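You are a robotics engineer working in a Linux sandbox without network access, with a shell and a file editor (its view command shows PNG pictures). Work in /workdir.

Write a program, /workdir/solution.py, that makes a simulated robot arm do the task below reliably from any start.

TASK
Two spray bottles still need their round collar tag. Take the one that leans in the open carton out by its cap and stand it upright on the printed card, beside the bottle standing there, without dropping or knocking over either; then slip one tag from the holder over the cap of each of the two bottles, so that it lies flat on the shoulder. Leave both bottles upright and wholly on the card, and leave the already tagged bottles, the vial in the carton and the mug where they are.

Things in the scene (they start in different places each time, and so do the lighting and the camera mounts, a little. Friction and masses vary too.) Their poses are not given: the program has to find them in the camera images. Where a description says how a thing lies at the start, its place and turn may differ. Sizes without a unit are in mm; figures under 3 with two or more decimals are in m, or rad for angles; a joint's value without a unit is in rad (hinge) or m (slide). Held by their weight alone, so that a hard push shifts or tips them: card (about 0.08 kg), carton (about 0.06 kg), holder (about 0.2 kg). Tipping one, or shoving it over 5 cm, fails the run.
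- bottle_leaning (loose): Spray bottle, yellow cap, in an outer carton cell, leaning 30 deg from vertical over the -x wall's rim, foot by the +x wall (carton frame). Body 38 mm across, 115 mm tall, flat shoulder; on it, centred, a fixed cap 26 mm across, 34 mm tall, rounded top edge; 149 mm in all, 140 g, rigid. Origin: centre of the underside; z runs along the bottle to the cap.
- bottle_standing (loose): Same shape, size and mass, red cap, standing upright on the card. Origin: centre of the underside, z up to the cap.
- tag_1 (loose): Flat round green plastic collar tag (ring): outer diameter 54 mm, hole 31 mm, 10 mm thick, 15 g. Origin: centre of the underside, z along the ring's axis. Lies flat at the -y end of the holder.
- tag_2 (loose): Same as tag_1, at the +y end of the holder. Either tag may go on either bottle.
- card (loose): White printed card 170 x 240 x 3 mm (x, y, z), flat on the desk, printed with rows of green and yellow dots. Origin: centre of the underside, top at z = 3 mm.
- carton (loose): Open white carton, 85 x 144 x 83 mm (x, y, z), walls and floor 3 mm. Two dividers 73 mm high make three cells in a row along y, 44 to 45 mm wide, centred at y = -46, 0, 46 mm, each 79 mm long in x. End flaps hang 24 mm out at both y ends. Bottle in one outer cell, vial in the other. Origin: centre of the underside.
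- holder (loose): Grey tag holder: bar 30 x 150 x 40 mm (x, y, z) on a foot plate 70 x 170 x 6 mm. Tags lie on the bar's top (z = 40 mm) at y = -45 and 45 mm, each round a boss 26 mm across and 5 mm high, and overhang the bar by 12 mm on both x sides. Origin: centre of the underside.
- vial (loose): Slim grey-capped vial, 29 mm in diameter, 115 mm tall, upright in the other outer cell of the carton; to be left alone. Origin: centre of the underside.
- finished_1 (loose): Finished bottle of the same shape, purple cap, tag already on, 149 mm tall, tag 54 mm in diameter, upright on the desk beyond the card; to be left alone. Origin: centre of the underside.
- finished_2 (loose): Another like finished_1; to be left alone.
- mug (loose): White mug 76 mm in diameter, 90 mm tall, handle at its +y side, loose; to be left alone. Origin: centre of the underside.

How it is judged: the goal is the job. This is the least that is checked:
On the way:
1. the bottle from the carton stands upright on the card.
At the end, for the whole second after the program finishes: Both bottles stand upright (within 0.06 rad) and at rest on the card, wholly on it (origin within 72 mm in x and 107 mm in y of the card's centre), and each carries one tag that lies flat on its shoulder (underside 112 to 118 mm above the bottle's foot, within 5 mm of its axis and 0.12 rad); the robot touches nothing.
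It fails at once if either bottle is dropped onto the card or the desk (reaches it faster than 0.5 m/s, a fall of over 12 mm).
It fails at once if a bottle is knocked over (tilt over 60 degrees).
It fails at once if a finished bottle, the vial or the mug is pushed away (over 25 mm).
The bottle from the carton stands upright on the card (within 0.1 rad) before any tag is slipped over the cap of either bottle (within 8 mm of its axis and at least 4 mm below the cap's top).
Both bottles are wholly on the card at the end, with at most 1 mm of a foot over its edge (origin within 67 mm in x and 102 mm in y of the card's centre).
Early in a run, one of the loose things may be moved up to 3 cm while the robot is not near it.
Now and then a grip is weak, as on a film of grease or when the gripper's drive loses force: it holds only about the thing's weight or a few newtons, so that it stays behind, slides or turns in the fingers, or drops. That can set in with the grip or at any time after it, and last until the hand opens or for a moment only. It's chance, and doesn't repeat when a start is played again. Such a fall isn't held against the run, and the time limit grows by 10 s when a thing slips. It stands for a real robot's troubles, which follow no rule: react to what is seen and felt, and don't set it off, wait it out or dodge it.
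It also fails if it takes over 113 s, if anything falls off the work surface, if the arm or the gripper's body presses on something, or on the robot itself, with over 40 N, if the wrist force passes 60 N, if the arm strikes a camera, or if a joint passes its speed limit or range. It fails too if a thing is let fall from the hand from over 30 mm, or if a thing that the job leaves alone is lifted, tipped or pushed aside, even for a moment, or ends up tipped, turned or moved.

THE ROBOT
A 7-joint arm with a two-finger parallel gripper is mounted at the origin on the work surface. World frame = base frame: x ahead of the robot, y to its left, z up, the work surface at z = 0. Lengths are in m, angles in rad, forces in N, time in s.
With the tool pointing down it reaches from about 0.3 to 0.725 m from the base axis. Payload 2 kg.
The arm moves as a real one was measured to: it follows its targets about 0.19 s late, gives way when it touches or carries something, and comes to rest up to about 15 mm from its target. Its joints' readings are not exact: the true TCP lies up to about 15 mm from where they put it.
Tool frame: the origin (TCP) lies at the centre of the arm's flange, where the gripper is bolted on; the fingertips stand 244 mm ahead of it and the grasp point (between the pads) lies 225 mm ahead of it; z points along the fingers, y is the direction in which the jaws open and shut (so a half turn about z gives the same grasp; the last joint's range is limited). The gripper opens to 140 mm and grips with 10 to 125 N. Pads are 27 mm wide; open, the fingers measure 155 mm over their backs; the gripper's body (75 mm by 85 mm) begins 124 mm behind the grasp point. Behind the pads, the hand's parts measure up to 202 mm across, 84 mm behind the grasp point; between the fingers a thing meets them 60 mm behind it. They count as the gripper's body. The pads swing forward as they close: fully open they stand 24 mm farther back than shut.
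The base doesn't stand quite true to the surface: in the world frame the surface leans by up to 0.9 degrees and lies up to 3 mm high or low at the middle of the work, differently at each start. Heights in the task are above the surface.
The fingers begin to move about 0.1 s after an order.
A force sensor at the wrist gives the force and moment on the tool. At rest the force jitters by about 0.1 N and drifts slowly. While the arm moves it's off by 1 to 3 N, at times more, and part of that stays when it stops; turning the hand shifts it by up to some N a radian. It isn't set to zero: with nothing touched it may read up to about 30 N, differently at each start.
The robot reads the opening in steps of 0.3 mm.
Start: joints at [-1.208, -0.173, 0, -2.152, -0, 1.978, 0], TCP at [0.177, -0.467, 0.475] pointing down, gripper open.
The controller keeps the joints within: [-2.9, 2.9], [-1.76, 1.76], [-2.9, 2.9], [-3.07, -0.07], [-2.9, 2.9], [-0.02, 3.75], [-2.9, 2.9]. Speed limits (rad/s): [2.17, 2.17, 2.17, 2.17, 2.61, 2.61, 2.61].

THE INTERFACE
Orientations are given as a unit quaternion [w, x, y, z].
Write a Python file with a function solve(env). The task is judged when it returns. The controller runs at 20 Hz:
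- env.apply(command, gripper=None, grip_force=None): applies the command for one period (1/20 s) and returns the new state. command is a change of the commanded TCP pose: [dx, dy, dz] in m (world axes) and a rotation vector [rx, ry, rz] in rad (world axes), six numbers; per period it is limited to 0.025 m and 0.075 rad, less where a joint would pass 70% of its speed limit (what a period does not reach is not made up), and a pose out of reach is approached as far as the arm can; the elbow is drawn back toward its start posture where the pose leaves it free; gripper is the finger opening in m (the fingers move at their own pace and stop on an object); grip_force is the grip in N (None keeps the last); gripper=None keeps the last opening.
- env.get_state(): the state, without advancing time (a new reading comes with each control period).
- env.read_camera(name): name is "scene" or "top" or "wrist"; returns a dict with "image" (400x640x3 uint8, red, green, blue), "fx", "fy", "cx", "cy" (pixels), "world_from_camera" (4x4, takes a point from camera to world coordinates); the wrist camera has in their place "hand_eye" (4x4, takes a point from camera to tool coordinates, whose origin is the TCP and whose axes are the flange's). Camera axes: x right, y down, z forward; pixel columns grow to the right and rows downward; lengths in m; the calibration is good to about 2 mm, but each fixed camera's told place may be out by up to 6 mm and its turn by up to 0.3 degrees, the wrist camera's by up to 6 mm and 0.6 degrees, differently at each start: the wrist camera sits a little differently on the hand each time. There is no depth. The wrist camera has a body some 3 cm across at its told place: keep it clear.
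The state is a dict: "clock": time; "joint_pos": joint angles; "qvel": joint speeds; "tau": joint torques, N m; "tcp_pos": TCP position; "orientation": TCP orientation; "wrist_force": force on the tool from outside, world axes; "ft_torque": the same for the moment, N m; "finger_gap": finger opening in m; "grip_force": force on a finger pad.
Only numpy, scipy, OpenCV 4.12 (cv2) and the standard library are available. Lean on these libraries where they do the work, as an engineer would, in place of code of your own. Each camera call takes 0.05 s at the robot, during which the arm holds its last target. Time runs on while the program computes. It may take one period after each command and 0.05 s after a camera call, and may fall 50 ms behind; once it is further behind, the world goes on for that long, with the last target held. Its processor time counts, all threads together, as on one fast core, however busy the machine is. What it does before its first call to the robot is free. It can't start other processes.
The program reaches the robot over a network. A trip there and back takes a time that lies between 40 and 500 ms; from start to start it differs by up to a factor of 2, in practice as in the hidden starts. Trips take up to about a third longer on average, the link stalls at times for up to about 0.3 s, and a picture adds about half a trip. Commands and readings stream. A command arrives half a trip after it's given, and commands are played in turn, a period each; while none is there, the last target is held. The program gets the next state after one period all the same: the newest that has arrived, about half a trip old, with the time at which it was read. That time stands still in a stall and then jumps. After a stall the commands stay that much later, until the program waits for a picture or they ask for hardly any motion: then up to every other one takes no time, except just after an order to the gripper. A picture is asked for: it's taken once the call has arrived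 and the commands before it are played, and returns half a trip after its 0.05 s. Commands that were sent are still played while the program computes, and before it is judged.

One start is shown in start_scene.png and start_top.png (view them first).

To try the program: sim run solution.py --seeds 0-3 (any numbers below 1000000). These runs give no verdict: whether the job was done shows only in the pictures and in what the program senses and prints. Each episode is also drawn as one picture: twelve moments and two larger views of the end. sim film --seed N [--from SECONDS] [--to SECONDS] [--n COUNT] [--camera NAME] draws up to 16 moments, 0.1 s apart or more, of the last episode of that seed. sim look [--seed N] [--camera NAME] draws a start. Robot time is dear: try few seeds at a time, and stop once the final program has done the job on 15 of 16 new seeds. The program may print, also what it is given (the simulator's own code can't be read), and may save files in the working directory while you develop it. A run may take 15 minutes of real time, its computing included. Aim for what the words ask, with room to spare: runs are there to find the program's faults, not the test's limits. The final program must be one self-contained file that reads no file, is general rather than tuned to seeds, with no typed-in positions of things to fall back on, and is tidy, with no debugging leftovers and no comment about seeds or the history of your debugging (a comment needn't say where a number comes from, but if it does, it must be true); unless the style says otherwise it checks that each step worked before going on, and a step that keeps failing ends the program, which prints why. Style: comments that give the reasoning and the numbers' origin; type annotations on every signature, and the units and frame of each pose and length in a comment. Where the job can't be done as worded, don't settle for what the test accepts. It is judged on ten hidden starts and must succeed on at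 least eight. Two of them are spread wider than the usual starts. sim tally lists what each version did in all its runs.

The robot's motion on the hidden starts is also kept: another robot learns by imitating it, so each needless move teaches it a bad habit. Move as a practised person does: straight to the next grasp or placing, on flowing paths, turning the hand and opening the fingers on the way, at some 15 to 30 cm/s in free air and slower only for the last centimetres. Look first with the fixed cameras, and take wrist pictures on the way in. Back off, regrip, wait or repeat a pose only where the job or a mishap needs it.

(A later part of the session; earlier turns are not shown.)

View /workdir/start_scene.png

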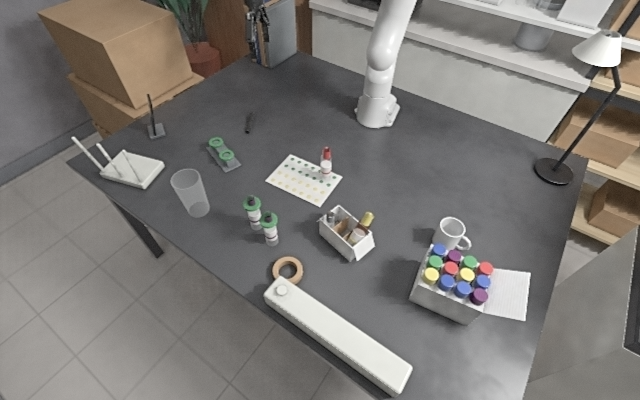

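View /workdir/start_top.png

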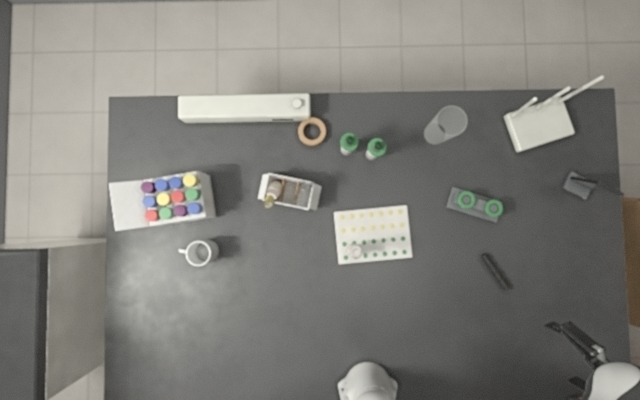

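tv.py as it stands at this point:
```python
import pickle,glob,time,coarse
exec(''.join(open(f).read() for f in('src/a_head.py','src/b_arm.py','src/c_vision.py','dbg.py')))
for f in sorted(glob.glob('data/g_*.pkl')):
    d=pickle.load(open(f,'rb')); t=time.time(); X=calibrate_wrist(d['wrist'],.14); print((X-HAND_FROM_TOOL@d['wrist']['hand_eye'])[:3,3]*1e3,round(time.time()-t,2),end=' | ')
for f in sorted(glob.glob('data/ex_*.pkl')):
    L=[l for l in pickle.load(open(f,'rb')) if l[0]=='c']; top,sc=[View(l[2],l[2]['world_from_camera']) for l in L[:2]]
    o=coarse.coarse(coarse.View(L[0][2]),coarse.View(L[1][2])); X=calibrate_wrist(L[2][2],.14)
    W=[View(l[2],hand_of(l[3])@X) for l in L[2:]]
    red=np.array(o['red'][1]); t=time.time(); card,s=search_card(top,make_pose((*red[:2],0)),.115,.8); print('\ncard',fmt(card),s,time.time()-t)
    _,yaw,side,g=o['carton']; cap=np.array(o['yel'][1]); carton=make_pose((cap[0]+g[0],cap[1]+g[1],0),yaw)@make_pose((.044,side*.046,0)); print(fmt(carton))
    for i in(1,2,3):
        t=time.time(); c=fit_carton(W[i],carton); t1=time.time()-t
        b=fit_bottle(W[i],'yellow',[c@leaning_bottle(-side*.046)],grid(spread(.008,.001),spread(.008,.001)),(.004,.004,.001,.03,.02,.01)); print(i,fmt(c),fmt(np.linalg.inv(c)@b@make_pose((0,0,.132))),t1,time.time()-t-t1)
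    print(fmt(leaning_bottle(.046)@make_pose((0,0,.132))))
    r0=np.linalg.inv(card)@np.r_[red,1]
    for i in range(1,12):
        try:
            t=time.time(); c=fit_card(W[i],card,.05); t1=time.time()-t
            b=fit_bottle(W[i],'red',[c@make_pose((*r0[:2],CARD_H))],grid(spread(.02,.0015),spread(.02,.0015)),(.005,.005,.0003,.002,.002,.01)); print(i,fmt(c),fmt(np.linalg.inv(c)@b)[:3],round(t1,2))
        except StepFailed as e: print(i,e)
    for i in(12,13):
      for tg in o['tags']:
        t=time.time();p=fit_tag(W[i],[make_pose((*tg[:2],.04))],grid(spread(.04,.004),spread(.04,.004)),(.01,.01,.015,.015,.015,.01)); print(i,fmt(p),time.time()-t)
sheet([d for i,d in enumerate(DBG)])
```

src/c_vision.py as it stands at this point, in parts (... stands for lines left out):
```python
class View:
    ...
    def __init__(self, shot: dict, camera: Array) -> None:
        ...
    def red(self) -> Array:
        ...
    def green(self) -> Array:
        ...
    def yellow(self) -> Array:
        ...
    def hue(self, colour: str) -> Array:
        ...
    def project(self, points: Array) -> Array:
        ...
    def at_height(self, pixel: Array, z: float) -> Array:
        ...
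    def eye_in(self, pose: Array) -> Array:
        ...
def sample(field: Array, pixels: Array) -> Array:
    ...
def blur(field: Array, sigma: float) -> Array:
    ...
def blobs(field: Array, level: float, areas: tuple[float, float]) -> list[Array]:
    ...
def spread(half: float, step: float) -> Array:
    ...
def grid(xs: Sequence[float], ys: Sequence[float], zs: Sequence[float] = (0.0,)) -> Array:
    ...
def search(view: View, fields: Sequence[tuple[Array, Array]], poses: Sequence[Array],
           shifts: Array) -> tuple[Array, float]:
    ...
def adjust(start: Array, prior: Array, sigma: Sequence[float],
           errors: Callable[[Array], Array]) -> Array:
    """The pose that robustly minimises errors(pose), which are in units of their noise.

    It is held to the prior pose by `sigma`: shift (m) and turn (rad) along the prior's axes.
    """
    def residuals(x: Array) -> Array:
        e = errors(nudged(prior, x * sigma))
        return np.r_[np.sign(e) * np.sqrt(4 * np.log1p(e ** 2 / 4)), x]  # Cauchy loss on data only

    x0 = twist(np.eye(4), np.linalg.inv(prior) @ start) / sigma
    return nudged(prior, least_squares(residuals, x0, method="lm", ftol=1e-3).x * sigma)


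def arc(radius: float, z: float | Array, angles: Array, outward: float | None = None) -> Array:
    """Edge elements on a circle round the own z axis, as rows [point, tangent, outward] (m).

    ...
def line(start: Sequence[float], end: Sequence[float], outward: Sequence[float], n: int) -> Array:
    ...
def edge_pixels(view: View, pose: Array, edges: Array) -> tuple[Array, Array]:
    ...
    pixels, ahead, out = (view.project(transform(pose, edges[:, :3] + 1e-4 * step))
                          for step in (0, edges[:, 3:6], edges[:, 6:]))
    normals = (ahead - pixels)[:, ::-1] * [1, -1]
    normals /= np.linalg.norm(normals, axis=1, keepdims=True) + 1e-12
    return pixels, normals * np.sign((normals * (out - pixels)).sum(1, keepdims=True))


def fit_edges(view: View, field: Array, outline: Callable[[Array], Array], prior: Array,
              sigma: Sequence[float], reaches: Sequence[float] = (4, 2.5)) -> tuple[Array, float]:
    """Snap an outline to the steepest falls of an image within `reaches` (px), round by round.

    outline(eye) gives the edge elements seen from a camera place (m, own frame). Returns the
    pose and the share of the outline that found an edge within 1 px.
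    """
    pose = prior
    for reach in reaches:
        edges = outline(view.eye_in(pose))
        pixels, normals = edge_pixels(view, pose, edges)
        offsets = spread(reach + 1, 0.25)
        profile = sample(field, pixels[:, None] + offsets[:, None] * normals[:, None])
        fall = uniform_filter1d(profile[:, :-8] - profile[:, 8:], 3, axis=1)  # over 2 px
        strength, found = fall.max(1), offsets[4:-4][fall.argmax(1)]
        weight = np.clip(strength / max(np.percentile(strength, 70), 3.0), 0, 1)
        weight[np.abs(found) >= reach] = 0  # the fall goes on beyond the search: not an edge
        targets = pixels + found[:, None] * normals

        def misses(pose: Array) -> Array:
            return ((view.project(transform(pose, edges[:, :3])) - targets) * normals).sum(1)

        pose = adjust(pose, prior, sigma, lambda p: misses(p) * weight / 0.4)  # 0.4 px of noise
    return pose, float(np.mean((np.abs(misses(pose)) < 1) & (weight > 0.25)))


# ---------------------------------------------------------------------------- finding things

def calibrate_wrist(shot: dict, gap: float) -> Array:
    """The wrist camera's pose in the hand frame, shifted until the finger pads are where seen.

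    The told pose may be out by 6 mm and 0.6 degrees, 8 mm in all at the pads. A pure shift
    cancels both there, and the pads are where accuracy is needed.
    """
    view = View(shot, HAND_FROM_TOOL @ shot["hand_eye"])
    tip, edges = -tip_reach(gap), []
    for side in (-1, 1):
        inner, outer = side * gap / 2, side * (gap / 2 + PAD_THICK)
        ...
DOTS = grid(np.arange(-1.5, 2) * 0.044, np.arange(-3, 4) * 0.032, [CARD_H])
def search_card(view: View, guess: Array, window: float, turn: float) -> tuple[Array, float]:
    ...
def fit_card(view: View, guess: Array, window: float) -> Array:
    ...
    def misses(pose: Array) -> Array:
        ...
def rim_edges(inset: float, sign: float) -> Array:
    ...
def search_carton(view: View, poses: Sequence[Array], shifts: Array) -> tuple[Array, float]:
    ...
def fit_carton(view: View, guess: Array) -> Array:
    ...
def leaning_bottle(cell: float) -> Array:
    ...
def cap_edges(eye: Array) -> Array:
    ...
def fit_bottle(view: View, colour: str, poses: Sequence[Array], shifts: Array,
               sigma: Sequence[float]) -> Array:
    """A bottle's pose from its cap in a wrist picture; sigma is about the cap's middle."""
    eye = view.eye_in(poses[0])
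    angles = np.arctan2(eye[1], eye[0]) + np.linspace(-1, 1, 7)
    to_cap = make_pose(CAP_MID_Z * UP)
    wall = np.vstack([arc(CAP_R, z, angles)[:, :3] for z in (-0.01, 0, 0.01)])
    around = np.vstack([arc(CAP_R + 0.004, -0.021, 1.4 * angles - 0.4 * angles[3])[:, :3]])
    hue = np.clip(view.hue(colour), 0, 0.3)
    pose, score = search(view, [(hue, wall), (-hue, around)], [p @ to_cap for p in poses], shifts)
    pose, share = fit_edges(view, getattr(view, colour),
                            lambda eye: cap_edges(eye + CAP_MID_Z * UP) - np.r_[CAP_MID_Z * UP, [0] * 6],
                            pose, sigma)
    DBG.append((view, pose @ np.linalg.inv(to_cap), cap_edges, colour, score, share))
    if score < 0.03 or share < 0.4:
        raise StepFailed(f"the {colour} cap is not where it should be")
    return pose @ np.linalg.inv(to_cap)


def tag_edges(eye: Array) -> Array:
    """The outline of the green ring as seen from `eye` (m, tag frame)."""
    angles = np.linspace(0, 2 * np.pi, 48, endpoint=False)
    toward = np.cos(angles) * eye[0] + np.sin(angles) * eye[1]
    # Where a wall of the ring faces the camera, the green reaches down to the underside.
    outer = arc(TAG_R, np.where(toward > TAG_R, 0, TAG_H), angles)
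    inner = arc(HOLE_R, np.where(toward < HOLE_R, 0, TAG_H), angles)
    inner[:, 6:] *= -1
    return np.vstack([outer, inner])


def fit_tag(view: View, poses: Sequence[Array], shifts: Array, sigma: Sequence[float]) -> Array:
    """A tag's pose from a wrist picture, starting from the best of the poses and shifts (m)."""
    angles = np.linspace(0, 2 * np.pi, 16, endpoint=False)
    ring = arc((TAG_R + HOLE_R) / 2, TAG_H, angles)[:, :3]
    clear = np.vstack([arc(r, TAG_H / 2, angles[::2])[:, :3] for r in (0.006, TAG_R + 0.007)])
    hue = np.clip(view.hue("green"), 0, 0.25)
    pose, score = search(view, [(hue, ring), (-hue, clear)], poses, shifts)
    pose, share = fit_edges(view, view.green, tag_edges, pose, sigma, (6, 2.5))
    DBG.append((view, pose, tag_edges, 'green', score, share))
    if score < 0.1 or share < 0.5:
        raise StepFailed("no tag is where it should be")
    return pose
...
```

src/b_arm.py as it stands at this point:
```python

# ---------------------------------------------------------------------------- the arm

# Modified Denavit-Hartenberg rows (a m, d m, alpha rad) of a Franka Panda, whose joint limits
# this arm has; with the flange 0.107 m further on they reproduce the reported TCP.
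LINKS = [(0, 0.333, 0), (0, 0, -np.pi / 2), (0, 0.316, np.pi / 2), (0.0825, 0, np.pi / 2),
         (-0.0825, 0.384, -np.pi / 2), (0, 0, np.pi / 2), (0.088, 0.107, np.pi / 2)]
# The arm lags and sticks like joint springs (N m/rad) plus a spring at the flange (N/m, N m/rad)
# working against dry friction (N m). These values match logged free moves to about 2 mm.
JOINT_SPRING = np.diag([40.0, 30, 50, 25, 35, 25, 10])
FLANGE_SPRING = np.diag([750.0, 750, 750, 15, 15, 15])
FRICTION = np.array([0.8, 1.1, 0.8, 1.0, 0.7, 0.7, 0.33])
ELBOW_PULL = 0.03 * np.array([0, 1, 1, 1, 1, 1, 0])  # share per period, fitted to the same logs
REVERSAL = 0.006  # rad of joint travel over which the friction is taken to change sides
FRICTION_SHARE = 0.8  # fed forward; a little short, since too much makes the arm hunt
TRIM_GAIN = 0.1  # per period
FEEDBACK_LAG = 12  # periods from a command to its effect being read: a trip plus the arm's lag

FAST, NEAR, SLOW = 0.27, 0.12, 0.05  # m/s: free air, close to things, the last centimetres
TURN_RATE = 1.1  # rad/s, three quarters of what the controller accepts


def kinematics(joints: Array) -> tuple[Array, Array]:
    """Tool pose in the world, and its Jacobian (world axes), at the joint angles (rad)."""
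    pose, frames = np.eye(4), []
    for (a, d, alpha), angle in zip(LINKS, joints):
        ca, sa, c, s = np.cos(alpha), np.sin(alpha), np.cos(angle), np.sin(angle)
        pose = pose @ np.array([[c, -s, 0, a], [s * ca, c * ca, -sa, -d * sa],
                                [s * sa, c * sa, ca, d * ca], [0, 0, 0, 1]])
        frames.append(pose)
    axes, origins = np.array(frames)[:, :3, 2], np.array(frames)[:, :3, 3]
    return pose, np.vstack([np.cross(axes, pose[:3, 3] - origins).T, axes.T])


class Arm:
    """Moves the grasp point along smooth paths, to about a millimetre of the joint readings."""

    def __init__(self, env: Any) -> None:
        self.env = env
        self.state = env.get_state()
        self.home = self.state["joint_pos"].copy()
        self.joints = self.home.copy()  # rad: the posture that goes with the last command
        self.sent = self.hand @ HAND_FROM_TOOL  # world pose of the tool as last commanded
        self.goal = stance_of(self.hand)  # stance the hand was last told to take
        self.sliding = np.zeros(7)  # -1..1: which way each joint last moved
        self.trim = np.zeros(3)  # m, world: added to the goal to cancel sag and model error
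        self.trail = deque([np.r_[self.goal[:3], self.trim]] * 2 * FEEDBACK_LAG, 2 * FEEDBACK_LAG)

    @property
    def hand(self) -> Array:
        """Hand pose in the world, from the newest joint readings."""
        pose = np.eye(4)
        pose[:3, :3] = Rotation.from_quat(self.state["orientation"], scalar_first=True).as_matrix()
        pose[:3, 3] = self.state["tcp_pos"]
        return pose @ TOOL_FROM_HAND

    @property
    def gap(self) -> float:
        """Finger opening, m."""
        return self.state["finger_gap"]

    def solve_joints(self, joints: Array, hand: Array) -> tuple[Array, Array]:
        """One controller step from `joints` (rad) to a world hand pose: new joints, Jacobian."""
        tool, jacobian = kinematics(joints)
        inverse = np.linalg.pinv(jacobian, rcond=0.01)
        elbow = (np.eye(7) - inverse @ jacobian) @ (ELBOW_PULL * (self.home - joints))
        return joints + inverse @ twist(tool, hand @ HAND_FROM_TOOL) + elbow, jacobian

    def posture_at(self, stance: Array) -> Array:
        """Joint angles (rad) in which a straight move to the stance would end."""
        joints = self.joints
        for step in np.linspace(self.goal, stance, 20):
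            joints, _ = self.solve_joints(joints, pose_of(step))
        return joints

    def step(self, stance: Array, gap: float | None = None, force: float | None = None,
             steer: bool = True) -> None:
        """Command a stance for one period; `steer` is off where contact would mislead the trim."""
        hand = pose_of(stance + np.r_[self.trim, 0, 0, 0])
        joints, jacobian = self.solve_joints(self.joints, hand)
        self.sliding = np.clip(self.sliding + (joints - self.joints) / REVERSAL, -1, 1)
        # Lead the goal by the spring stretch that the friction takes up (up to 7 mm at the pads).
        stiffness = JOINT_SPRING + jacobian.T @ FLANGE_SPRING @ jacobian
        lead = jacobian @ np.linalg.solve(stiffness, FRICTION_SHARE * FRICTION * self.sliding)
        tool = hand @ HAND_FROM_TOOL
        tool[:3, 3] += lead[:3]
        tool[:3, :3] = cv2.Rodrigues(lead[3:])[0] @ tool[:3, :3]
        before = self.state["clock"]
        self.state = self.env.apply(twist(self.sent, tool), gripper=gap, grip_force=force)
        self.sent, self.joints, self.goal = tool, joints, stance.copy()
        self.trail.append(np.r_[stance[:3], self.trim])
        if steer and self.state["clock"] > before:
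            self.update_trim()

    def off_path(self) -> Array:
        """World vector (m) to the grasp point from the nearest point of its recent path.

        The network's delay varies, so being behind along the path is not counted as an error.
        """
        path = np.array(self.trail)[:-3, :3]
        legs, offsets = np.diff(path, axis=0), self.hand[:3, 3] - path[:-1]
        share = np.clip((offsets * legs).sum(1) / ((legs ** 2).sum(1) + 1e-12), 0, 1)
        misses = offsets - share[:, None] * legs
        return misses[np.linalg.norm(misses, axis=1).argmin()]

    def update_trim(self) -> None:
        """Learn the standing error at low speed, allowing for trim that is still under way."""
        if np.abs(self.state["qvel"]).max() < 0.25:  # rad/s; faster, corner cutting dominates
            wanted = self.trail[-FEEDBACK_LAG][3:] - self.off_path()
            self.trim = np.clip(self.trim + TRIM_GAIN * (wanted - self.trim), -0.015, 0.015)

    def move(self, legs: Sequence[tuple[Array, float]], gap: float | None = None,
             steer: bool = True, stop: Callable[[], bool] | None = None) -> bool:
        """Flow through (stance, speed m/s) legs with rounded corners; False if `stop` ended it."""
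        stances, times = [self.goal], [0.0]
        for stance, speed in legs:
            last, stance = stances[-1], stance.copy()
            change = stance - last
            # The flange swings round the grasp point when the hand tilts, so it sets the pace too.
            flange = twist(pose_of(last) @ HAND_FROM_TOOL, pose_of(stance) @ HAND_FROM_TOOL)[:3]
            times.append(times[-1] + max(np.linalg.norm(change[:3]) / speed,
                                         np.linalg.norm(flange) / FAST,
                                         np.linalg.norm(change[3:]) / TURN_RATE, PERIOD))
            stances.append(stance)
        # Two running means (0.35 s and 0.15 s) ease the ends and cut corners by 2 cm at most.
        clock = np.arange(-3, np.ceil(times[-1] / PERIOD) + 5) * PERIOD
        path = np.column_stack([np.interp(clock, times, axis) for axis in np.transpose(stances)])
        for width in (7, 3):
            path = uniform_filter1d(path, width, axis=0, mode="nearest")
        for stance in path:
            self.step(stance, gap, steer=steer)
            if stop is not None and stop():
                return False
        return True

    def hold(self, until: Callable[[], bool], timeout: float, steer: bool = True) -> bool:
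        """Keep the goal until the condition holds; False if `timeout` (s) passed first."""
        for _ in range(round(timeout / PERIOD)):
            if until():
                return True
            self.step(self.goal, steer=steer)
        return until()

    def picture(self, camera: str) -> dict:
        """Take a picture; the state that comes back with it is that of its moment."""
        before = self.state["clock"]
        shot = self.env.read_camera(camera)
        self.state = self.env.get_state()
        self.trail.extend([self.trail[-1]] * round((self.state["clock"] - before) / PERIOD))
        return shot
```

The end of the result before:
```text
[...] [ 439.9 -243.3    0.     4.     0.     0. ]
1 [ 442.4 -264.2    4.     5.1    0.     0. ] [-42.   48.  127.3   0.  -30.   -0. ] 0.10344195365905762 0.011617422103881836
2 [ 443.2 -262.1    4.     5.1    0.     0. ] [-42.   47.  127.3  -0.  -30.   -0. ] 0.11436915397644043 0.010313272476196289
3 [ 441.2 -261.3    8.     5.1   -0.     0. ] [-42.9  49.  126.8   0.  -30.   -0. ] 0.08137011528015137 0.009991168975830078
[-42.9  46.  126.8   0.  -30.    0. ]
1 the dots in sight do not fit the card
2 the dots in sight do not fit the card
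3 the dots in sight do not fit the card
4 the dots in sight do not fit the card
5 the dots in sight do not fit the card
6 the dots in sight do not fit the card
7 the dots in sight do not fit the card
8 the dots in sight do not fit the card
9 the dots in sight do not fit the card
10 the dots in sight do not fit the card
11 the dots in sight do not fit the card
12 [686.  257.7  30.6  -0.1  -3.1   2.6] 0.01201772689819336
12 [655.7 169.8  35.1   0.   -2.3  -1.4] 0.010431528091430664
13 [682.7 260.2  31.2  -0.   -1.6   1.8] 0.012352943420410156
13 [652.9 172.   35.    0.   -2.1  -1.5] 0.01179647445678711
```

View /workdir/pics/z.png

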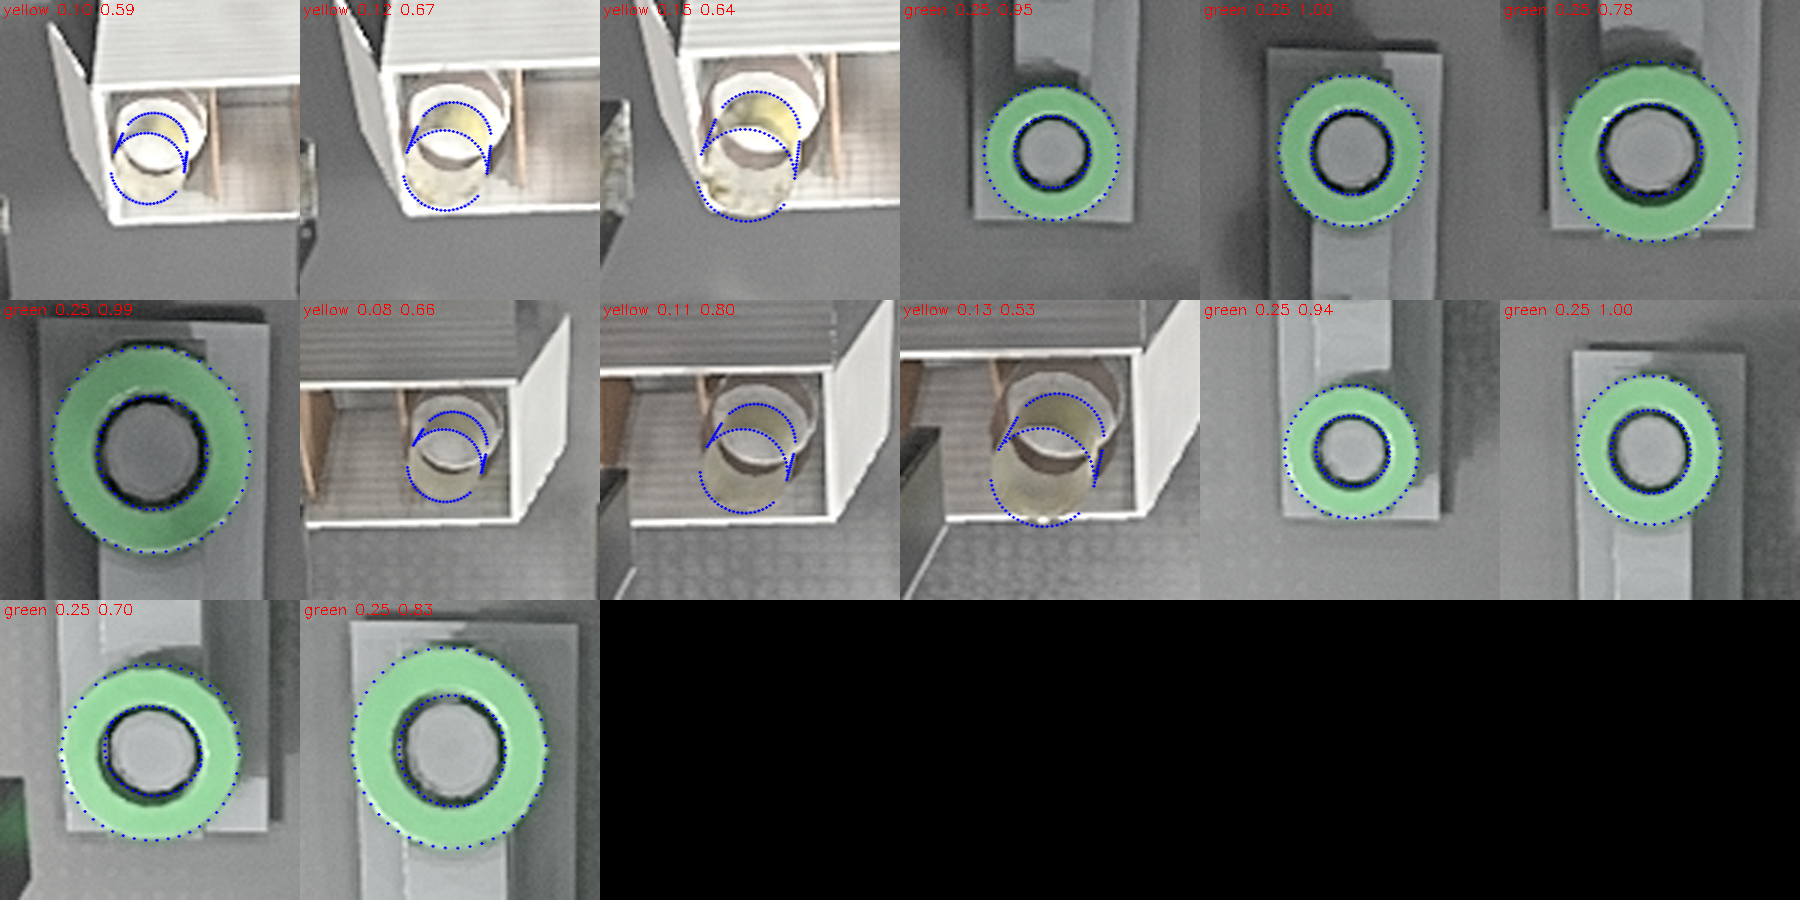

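```bash
cd /workdir; python3 - <<'E'
s=open('src/c_vision.py').read()
s=s.replace('''    def residuals(x: Array) -> Array:
        e = errors(nudged(prior, x * sigma))
''','''    x0 = twist(np.eye(4), np.linalg.inv(prior) @ start) / sigma

    def residuals(step: Array) -> Array:
        x = x0 + step
        e = errors(nudged(prior, x * sigma))
''').replace('''    x0 = twist(np.eye(4), np.linalg.inv(prior) @ start) / sigma
    return nudged(prior, least_squares(residuals, x0, method="lm", ftol=1e-3).x * sigma)''','''    step = least_squares(residuals, np.zeros(6), ftol=1e-3).x
    return nudged(prior, (x0 + step) * sigma)''')
a=s.index('def fit_edges'); b=s.index('# ---------------------------------------------------------------------------- finding')
s=s[:a]+'''def fit_edges(view: View, field: Array, outline: Callable[[Array], Array], prior: Array,
              sigma: Sequence[float], reaches: Sequence[float]) -> tuple[Array, float]:
    """Snap an outline to the steepest falls of an image within `reaches` (px), round by round.

    outline(eye) gives the edge elements seen from a camera place (m, own frame). Returns the
    pose and the share of the outline that found an edge within 1 px.
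    """
    pose = prior
    for reach in reaches:
        edges = outline(view.eye_in(pose))
        pixels, normals = edge_pixels(view, pose, edges)
        offsets = spread(reach + 1, 0.25)
        across = pixels[:, None] + offsets[:, None] * normals[:, None]
        profile = sample(field, across)
        fall = uniform_filter1d(profile[:, :-8] - profile[:, 8:], 3, axis=1)  # over 2 px
        weight = np.clip(fall.max(1) / max(np.percentile(fall.max(1), 70), 3.0), 0, 1)
        if reach < 2 and field is not view.grey:
            # Colour is blurred over some 3 px but brightness is sharp: close in, use both.
            grey = sample(view.grey, across)
            fall += np.sign(grey[:, :1] - grey[:, -1:]) * uniform_filter1d(
                grey[:, :-8] - grey[:, 8:], 3, axis=1)
        found = offsets[4:-4][fall.argmax(1)]
        weight[np.abs(found) >= reach] = 0  # the fall goes on beyond the search: not an edge
        targets = pixels + found[:, None] * normals

        def misses(pose: Array) -> Array:
            return ((view.project(transform(pose, edges[:, :3])) - targets) * normals).sum(1)

        pose = adjust(pose, prior, sigma, lambda p: misses(p) * weight / 0.4)  # 0.4 px of noise
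    return pose, float(np.mean((np.abs(misses(pose)) < 1) & (weight > 0.25)))


'''+s[b:]
s=s.replace("pose, sigma)\n    DBG","pose, sigma, (4, 2.5, 1.5))\n    DBG").replace("(6, 2.5))","(6, 2.5, 1.5))")
s=s.replace('''    inner = arc(HOLE_R, np.where(toward < HOLE_R, 0, TAG_H), angles)
''','''    # The hole's far wall may be lit or black, so only its near edge is dependable.
    inner = arc(HOLE_R, TAG_H, angles[toward > 0])
''')
open('src/c_vision.py','w').write(s)
E
OMP_NUM_THREADS=1 python3 tv.py | tail -n +2
```

View /workdir/pics/z.png

```text
card [450.3  98.8   0.   -6.3   0.    0. ] 0.16828277707099915 0.0785987377166748
[ 537.  -331.8    0.   -20.     0.     0. ]
1 [ 536.7 -349.2    1.1  -18.1   -0.5   -0.8] [-42.5 -45.6 126.5   0.  -30.   -0.2] 0.1908738613128662 0.022996902465820312
2 [ 535.7 -347.     2.3  -17.7   -0.3   -0.4] [-42.2 -44.3 125.9   0.  -30.7  -0.5] 0.08666849136352539 0.017146825790405273
3 [ 534.4 -346.5    2.9  -18.1   -0.2   -0.9] [-42.1 -44.8 125.5   0.  -31.2  -0.1] 0.08941030502319336 0.019681453704833984
[-42.9  46.  126.8   0.  -30.    0. ]
1 only 0 of the card's dots are in sight
2 only 0 of the card's dots are in sight
3 only 0 of the card's dots are in sight
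4 [459.   87.4   5.1  -7.   -1.2  -0.6] [22.9 19.2  3. ] 0.03
5 [457.4  90.4   5.   -6.8  -1.2  -0.5] [23.1 19.1  2.8] 0.03
6 [459.8  88.5   3.2  -6.9  -1.5   0. ] [22.9 20.1  2.9] 0.05
7 [458.3  89.5   3.3  -6.8  -1.6   0. ] [22.9 20.1  2.9] 0.06
8 [458.3  89.6   3.3  -6.8  -1.6   0. ] [23.  20.   2.9] 0.04
9 [458.3  89.6   3.2  -6.8  -1.5  -0. ] [22.6 20.   2.9] 0.03
10 [458.3  89.7   3.3  -6.8  -1.6   0.1] [22.8 20.1  2.8] 0.03
11 [458.3  89.7   3.3  -6.8  -1.5   0. ] [22.7 20.   2.9] 0.04
12 [661.5 277.5  33.1  -0.   -1.7   2.6] 0.022464513778686523
12 [634.3 188.5  37.3   0.   -0.1  -0.1] 0.02040886878967285
13 [657.6 277.4  39.8  -0.   -1.5   0.9] 0.023003816604614258
13 [631.2 190.   40.   -0.    0.2  -0.1] 0.020842552185058594

card [424.   22.3   0.    6.3   0.    0. ] 0.17354735732078552 0.07601284980773926
[ 439.9 -243.3    0.     4.     0.     0. ]
1 [ 440.4 -266.2    5.4    3.8    0.7   -0.9] [-42.8  46.5 125.8   0.  -30.5   0.1] 0.08165359497070312 0.018204927444458008
2 [ 441.7 -264.6    5.5    3.8    0.6   -1. ] [-43.4  46.9 126.6  -0.  -30.5   1. ] 0.08888459205627441 0.02254962921142578
3 [ 442.2 -263.3    5.7    4.     0.6   -1. ] [-42.5  46.6 125.6   0.  -30.8   0. ] 0.12242507934570312 0.03133559226989746
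[-42.9  46.  126.8   0.  -30.    0. ]
1 [429.8   0.9  -1.4   5.6   0.7  -1.1] [ 41.2 -70.8   2.7] 0.04
2 [430.2   2.5  -0.8   5.8   0.6  -1.1] [ 40.6 -71.3   2.8] 0.05
3 [430.4   3.8  -0.8   5.9   0.6  -1.1] [ 40.9 -71.1   2.8] 0.06
4 [437.8   2.    2.6   5.8   0.   -1.2] [ 40.  -71.2   2.8] 0.05
5 [436.7   4.7   2.5   6.   -0.1  -1. ] [ 39.9 -71.1   2.8] 0.04
6 [437.    3.    1.2   5.9  -0.2  -0.9] [ 40.5 -70.7   3. ] 0.02
7 [436.    4.1   1.2   6.   -0.2  -0.8] [ 40.1 -70.2   2.8] 0.02
8 [436.1   4.1   1.2   6.   -0.2  -0.8] [ 40.1 -70.3   2.8] 0.02
9 [436.1   4.2   1.2   6.   -0.2  -0.9] [ 40.2 -70.4   2.8] 0.05
10 [436.1   4.3   1.2   6.   -0.2  -0.8] [ 40.1 -70.2   2.8] 0.05
11 [436.1   4.2   1.2   6.   -0.2  -0.8] [ 40.3 -70.2   2.8] 0.05
12 [686.  257.9  28.4  -0.   -1.8   2. ] 0.027202367782592773
12 [655.7 170.   35.    0.   -1.4  -0.6] 0.028021574020385742
13 [681.8 259.   34.5  -0.   -1.    0.6] 0.028473854064941406
13 [652.9 172.1  35.    0.   -1.5  -1.1] 0.024170637130737305
```

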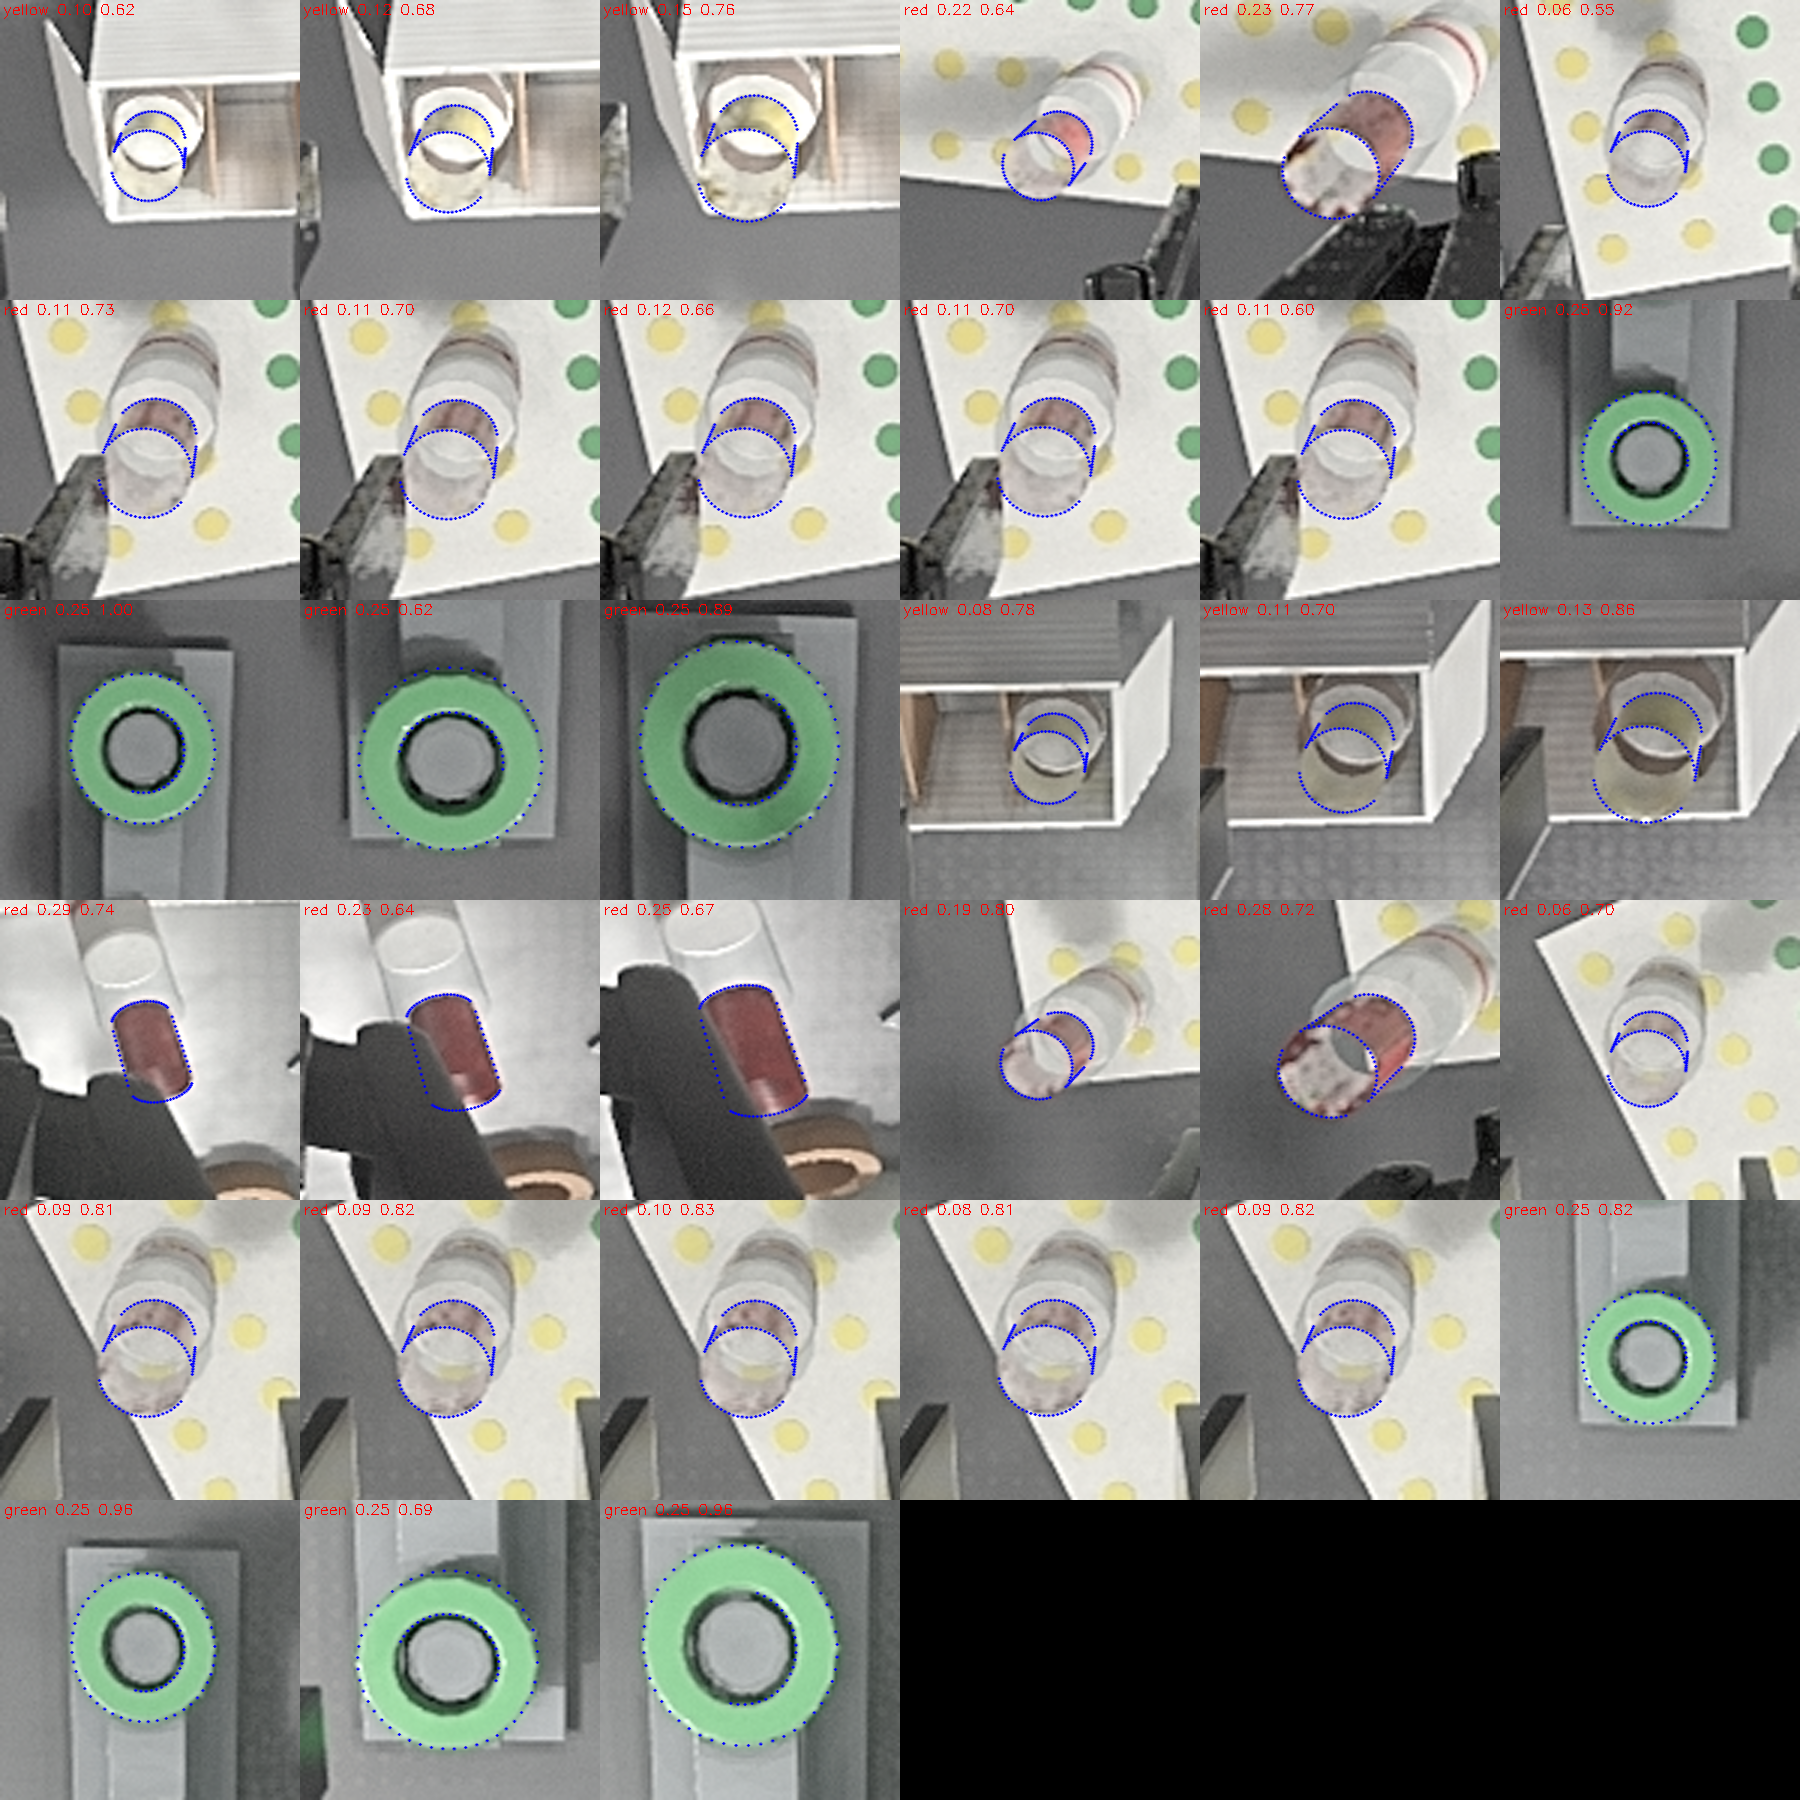

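```bash
cd /workdir; python3 - <<'E'
s=open('src/c_vision.py').read()
a=s.index('def tag_edges'); b=s.index('def fit_tag')
s=s[:a]+'''def tag_edges(eye: Array) -> Array:
    """The outline of a tag's top face (tag frame); its walls are too dark to be depended on."""
    angles = np.linspace(0, 2 * np.pi, 48, endpoint=False)
    inner = arc(HOLE_R, TAG_H, angles[::2])
    inner[:, 6:] *= -1
    return np.vstack([arc(TAG_R, TAG_H, angles), inner])


'''+s[b:]
s=s.replace("(6, 2.5, 1.5))","(5, 2.5, 1.5, 1.5))")
open('src/c_vision.py','w').write(s)
s=open('src/b_arm.py').read()
s=s.replace('''        for stance in path:
            self.step(stance, gap, steer=steer)
''','''        for index, stance in enumerate(path):
            self.step(stance, gap if index == 0 else None, steer=steer)
''')
s=s.replace('''    def picture(self''','''    def set_fingers(self, gap: float, force: float | None, seconds: float) -> None:
        """Order an opening (m) and grip (N), and keep still while the fingers get there."""
        self.step(self.goal, gap, force, steer=False)
        self.hold(lambda: False, seconds, steer=False)

    def picture(self''')
open('src/b_arm.py','w').write(s)
E
OMP_NUM_THREADS=1 python3 tv.py | grep -E "^1[23] "
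cat > src/d_survey.py <<'E'

# ---------------------------------------------------------------------------- the fixed cameras

def in_reach(point: Array) -> bool:
    """Whether a world point (m) is in the arm's working ring, with room for camera error."""
    return point[0] > 0.1 and 0.25 < np.hypot(point[0], point[1]) < 0.80


def peaks(field: Array, level: float, size: int) -> list[Array]:
    """Pixels above a level that are the highest within `size` px squares, strongest first."""
    rows, columns = np.nonzero((field > level) & (field == cv2.dilate(field, np.ones((size, size)))))
    order = np.argsort(-field[rows, columns])
    return list(np.column_stack([columns, rows])[order].astype(float))


def cap_places(scene: View, colour: str, z: float) -> list[Array]:
    """World points (m) in reach where a cap's middle may be, if it is at height z (m).

    The scene camera sees caps from the side, where they are solidly coloured and 8 px wide.
    """
    smooth = blur(np.clip(scene.hue(colour), 0, 0.6), 2.5)
    places = [scene.at_height(pixel, z) for pixel in peaks(smooth, 0.08, 13)]
    return [place for place in places if in_reach(place)]


def find_card(top: View, scene: View) -> tuple[Array, Array]:
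    """The card's world pose and the red-capped bottle's foot (m, world), which stands on it."""
    for cap in cap_places(scene, "red", CARD_H + CAP_MID_Z):
        card, score = search_card(top, make_pose((cap[0], cap[1], 0)), 0.12, 0.8)
        DBG2.append(('card',score))
        if score > 0.08:
            return card, cap - CAP_MID_Z * UP
    raise StepFailed("no card with a red-capped bottle on it is in sight")


def find_carton(top: View, scene: View) -> tuple[Array, float]:
    """The carton's world pose and the y (m, carton frame) of the cell with the leaning bottle."""
    cap_in = {cell: transform(leaning_bottle(cell), CAP_MID_Z * UP) for cell in (-CELL_Y, CELL_Y)}
    for cap in cap_places(scene, "yellow", cap_in[CELL_Y][2]):
        found = []
        for cell, offset in cap_in.items():
            poses = [make_pose(cap, yaw) @ make_pose(-offset) for yaw in spread(1.4, 0.05)]
            found.append((*search_carton(top, poses, grid(*[spread(0.018, 0.003)] * 2)), cell))
        carton, score, cell = max(found, key=lambda entry: entry[1])
        DBG2.append(('carton',[f[1] for f in found]))
        if score > 0.08:
            return carton, cell
    raise StepFailed("no carton with a yellow-capped bottle in it is in sight")


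def tag_score(view: View, place: Array, window: float) -> tuple[Array, float]:
    """The best place (m, world) for a flat tag within `window` (m), and its greenness there."""
    angles = np.linspace(0, 2 * np.pi, 16, endpoint=False)
    ring, beyond = (arc(r, TAG_H, angles)[:, :3] for r in ((TAG_R + HOLE_R) / 2, TAG_R + 0.012))
    hue = np.clip(view.hue("green"), 0, 0.25)
    pose, score = search(view, [(hue, ring), (-hue, beyond)], [make_pose(place)],
                         grid(*[spread(window, 0.003)] * 2))
    return pose[:3, 3], score


def find_tags(top: View, scene: View) -> list[Array]:
    """The underside centres (m, world) of all tags in sight, loose or on bottles.

    The top camera gives a ray through each; the scene camera tells at which height it lies.
    """
    tags = []
    for pixel in peaks(blur(np.clip(top.hue("green"), 0, 0.25), 6.0), 0.07, 15):
        places = [top.at_height(pixel, z + TAG_H) - TAG_H * UP for z in (0, HOLDER_H, SHOULDER_Z)]
        scores = [tag_score(scene, place, 0.012)[1] for place in places]
        DBG2.append(('tag',places[1],np.array(scores)))
        if max(scores) > 0.08:
            tags.append(places[int(np.argmax(scores))])
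    return tags
DBG2=[]
E
cat > ts.py <<'E'
import pickle,glob,time
exec(''.join(open(f).read() for f in('src/a_head.py','src/b_arm.py','src/c_vision.py','src/d_survey.py','dbg.py')))
for f in sorted(glob.glob('data/g_*.pkl')):
    d=pickle.load(open(f,'rb')); t=time.time(); top,sc=[View(d[n],d[n]['world_from_camera']) for n in('top','scene')]
    DBG2.clear(); c,r=find_card(top,sc); k,cell=find_carton(top,sc); T=find_tags(top,sc)
    print(fmt(c)[[0,1,3]],r,fmt(k)[[0,1,3]],cell,round(time.time()-t,2),[round(d[1],2) for d in DBG2 if d[0]=='card'],[np.round(d[1],2) for d in DBG2 if d[0]=='carton'])
    print('    ',*[(d[1][:2],d[2]) for d in DBG2 if d[0]=='tag'])
E
OMP_NUM_THREADS=1 python3 ts.py | sed 's/array//g'
```

```text
12 [660.8 276.4  37.1   0.    0.2   0.9] 0.02471923828125
12 [634.3 188.5  37.5   0.   -0.1  -0.1] 0.02122044563293457
13 [657.9 278.   38.8   0.   -0.5   0.1] 0.024910688400268555
13 [631.3 190.   39.3  -0.    0.2  -0.3] 0.02075648307800293
12 [684.9 256.4  35.4   0.   -0.7  -0.3] 0.01950860023498535
12 [655.5 170.1  35.9  -0.   -0.4   0.1] 0.018067598342895508
13 [682.1 259.2  34.1   0.   -0.4  -0.2] 0.023122549057006836
13 [652.6 172.4  36.5  -0.    0.2  -0.1] 0.019913673400878906
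[451.3  98.   -6.3] [0.46 0.11 0.  ] [ 538.4 -331.2  -17.2] -0.046 0.26 [0.17] [([0.18, 0.07])]
     (([0.77, 0.06]), ([ 0.  , -0.  ,  0.16])) (([ 0.79, -0.09]), ([ 0.  , -0.  ,  0.16])) (([0.63, 0.2 ]), ([0.03, 0.16, 0.02])) (([0.65, 0.28]), ([0.03, 0.17, 0.01])) (([0.63, 0.55]), ([0.  , 0.  , 0.09])) (([0.57, 0.64]), ([0.  , 0.  , 0.06]))
[423.   22.9   6.3] [ 0.48 -0.05  0.  ] [ 439.2 -243.1    2.9] 0.046 0.27 [0.02, 0.18] [([0.08, 0.2 ])]
     (([ 0.72, -0.08]), ([-0.  ,  0.04,  0.16])) (([0.74, 0.03]), ([0.  , 0.04, 0.19])) (([0.56, 0.64]), ([0.  , 0.  , 0.17])) (([0.63, 0.19]), ([0.13, 0.19, 0.  ])) (([0.61, 0.55]), ([0.  , 0.  , 0.11])) (([0.66, 0.27]), ([ 0.16,  0.2 , -0.  ]))
[ 581.4 -100.3   -5.2] [ 0.55 -0.09  0.  ] [ 462.2 -342.   -20.1] -0.046 0.47 [0.03, 0.03, 0.16] [([0.2 , 0.09])]
     (([ 0.75, -0.08]), ([0.01, 0.01, 0.15])) (([0.8 , 0.01]), ([0.  , 0.02, 0.16])) (([0.51, 0.12]), ([0.08, 0.16, 0.  ])) (([0.52, 0.21]), ([ 0.05,  0.17, -0.01])) (([0.62, 0.55]), ([0. , 0. , 0.1])) (([0.57, 0.63]), ([0.  , 0.  , 0.11]))
[506.2  91.4  -6.3] [0.53 0.06 0.  ] [ 535.7 -197.6  -25.8] -0.046 0.3 [0.02, 0.14] [([0.17, 0.07])]
     (([0.76, 0.04]), ([0.  , 0.  , 0.16])) (([ 0.77, -0.07]), ([0.  , 0.01, 0.15])) (([0.55, 0.38]), ([0.04, 0.16, 0.01])) (([0.56, 0.29]), ([ 0.06,  0.15, -0.  ])) (([0.62, 0.54]), ([0. , 0. , 0.1])) (([0.56, 0.63]), ([0. , 0. , 0.1]))
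[511.9  99.1   1.1] [0.5  0.11 0.  ] [ 634.5 -228.1   -2.9] 0.046 0.39 [0.02, 0.14] [([0.07, 0.16])]
     (([ 0.75, -0.07]), ([0.04, 0.01, 0.2 ])) (([0.79, 0.01]), ([0.  , 0.03, 0.21])) (([0.67, 0.15]), ([0.11, 0.18, 0.  ])) (([0.65, 0.24]), ([0.14, 0.18, 0.  ])) (([0.62, 0.54]), ([0.  , 0.  , 0.12])) (([0.56, 0.63]), ([0.  , 0.  , 0.13]))
[637.4 -30.3  -2.9] [0.62 0.03 0.  ] [545.3 205.7 -14.3] 0.046 0.41 [0.03, 0.13] [([0.06, 0.18])]
     (([ 0.79, -0.05]), ([0.  , 0.03, 0.22])) (([0.82, 0.05]), ([0.  , 0.04, 0.21])) (([ 0.38, -0.32]), ([0.13, 0.14, 0.  ])) (([ 0.4 , -0.23]), ([ 0.13,  0.15, -0.  ])) (([0.56, 0.63]), ([0.  , 0.  , 0.13])) (([0.62, 0.55]), ([0.  , 0.  , 0.11]))
[628.3 -54.5  -4. ] [0.66 0.03 0.  ] [ 517.3 -297.3  -11.5] -0.046 0.21 [0.16] [([0.19, 0.07])]
     (([0.81, 0.15]), ([0.  , 0.01, 0.17])) (([ 0.78, -0.14]), ([0.  , 0.01, 0.15])) (([0.5 , 0.32]), ([0.05, 0.18, 0.  ])) (([0.47, 0.4 ]), ([0.04, 0.18, 0.  ])) (([0.62, 0.55]), ([0.  , 0.  , 0.11])) (([0.56, 0.63]), ([0.  , 0.  , 0.11]))
[437.2   8.1  -1.1] [ 0.46 -0.05  0.  ] [655.9 254.   -8.6] -0.046 0.32 [0.03, 0.14] [([0.18, 0.07])]
     (([0.76, 0.01]), ([0.  , 0.04, 0.18])) (([ 0.79, -0.11]), ([0.  , 0.04, 0.17])) (([0.61, 0.54]), ([0.  , 0.  , 0.11])) (([ 0.67, -0.24]), ([0.16, 0.17, 0.  ])) (([ 0.61, -0.18]), ([0.15, 0.16, 0.  ])) (([0.55, 0.63]), ([0.  , 0.  , 0.11]))
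[496.1 -86.7   4. ] [ 0.53 -0.12  0.  ] [515.4 239.9  -5.7] -0.046 0.29 [0.16] [([0.17, 0.06])]
     (([0.74, 0.02]), ([0.  , 0.02, 0.16])) (([ 0.71, -0.13]), ([0.  , 0.03, 0.14])) (([ 0.48, -0.38]), ([0.12, 0.14, 0.  ])) (([ 0.47, -0.29]), ([0.13, 0.14, 0.  ])) (([0.62, 0.54]), ([0.  , 0.  , 0.11])) (([0.56, 0.63]), ([0.  , 0.  , 0.13]))
[ 591.8 -123.5    4. ] [ 0.54 -0.05  0.  ] [635.3 324.5   8.6] -0.046 0.27 [0.14] [([0.17, 0.06])]
     (([0.76, 0.06]), ([ 0. , -0. ,  0.2])) (([ 0.76, -0.07]), ([ 0.  , -0.  ,  0.18])) (([ 0.4 , -0.41]), ([0.07, 0.14, 0.  ])) (([ 0.42, -0.32]), ([0.06, 0.15, 0.01])) (([0.63, 0.55]), ([0.  , 0.  , 0.12])) (([0.57, 0.63]), ([0.  , 0.  , 0.12]))
[542.  -19.1  -5.2] [ 0.5  -0.09  0.  ] [ 510.  -254.2   14.3] -0.046 0.33 [0.02, 0.15] [([0.19, 0.05])]
     (([ 0.72, -0.13]), ([0.  , 0.03, 0.13])) (([0.72, 0.01]), ([0.  , 0.03, 0.14])) (([0.51, 0.18]), ([0.08, 0.15, 0.  ])) (([0.53, 0.26]), ([0.08, 0.15, 0.01])) (([0.62, 0.55]), ([0. , 0. , 0.1])) (([0.56, 0.63]), ([0.  , 0.  , 0.12]))
[536.4  -2.1  -6.3] [ 0.54 -0.09  0.  ] [440.4 369.9   0. ] -0.046 0.31 [0.02, 0.17] [([0.2 , 0.06])]
     (([0.72, 0.04]), ([0.  , 0.04, 0.18])) (([ 0.72, -0.05]), ([0.  , 0.03, 0.17])) (([ 0.51, -0.36]), ([0.12, 0.14, 0.  ])) (([ 0.53, -0.27]), ([0.13, 0.16, 0.  ])) (([0.61, 0.55]), ([0.  , 0.01, 0.11])) (([0.55, 0.63]), ([0.01, 0.01, 0.13]))
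[590.6  68.3  -5.2] [0.64 0.07 0.  ] [ 635.5 -230.1  -11.5] -0.046 0.25 [0.17] [([0.18, 0.08])]
     (([0.75, 0.  ]), ([0.  , 0.02, 0.18])) (([ 0.75, -0.09]), ([0.  , 0.  , 0.14])) (([0.51, 0.41]), ([0.15, 0.17, 0.  ])) (([0.55, 0.33]), ([0.14, 0.16, 0.  ])) (([0.62, 0.55]), ([0.  , 0.  , 0.11])) (([0.56, 0.63]), ([0.  , 0.  , 0.16]))
[455.5 -25.6  -2.9] [ 0.47 -0.02  0.  ] [ 577.7 -279.2    2.9] -0.046 0.28 [0.14] [([0.18, 0.06])]
     (([0.73, 0.02]), ([ 0.  , -0.  ,  0.18])) (([ 0.77, -0.08]), ([ 0.  , -0.  ,  0.16])) (([0.54, 0.24]), ([0.05, 0.16, 0.  ])) (([0.54, 0.33]), ([0.05, 0.16, 0.01])) (([0.56, 0.64]), ([0.  , 0.  , 0.11])) (([0.62, 0.55]), ([0.  , 0.  , 0.11]))
[502.1  52.5   5.2] [0.5  0.04 0.  ] [588.  305.6  34.4] 0.046 0.29 [0.03, 0.16] [([0.05, 0.17])]
     (([0.71, 0.02]), ([0.  , 0.02, 0.18])) (([ 0.72, -0.1 ]), ([0.  , 0.03, 0.17])) (([ 0.47, -0.24]), ([0.13, 0.14, 0.  ])) (([ 0.48, -0.15]), ([0.13, 0.15, 0.  ])) (([0.61, 0.55]), ([0. , 0. , 0.1])) (([0.55, 0.64]), ([0.  , 0.  , 0.12]))
[567.4 -90.4  -6.3] [ 0.56 -0.12  0.  ] [536.2 234.4 -25.8] -0.046 0.21 [0.15] [([0.16, 0.05])]
     (([0.77, 0.04]), ([0.  , 0.03, 0.21])) (([ 0.74, -0.11]), ([0.  , 0.03, 0.18])) (([ 0.58, -0.41]), ([0.16, 0.16, 0.  ])) (([ 0.56, -0.33]), ([0.15, 0.16, 0.  ])) (([0.56, 0.64]), ([0.  , 0.  , 0.14])) (([0.62, 0.55]), ([0.  , 0.  , 0.11]))
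```

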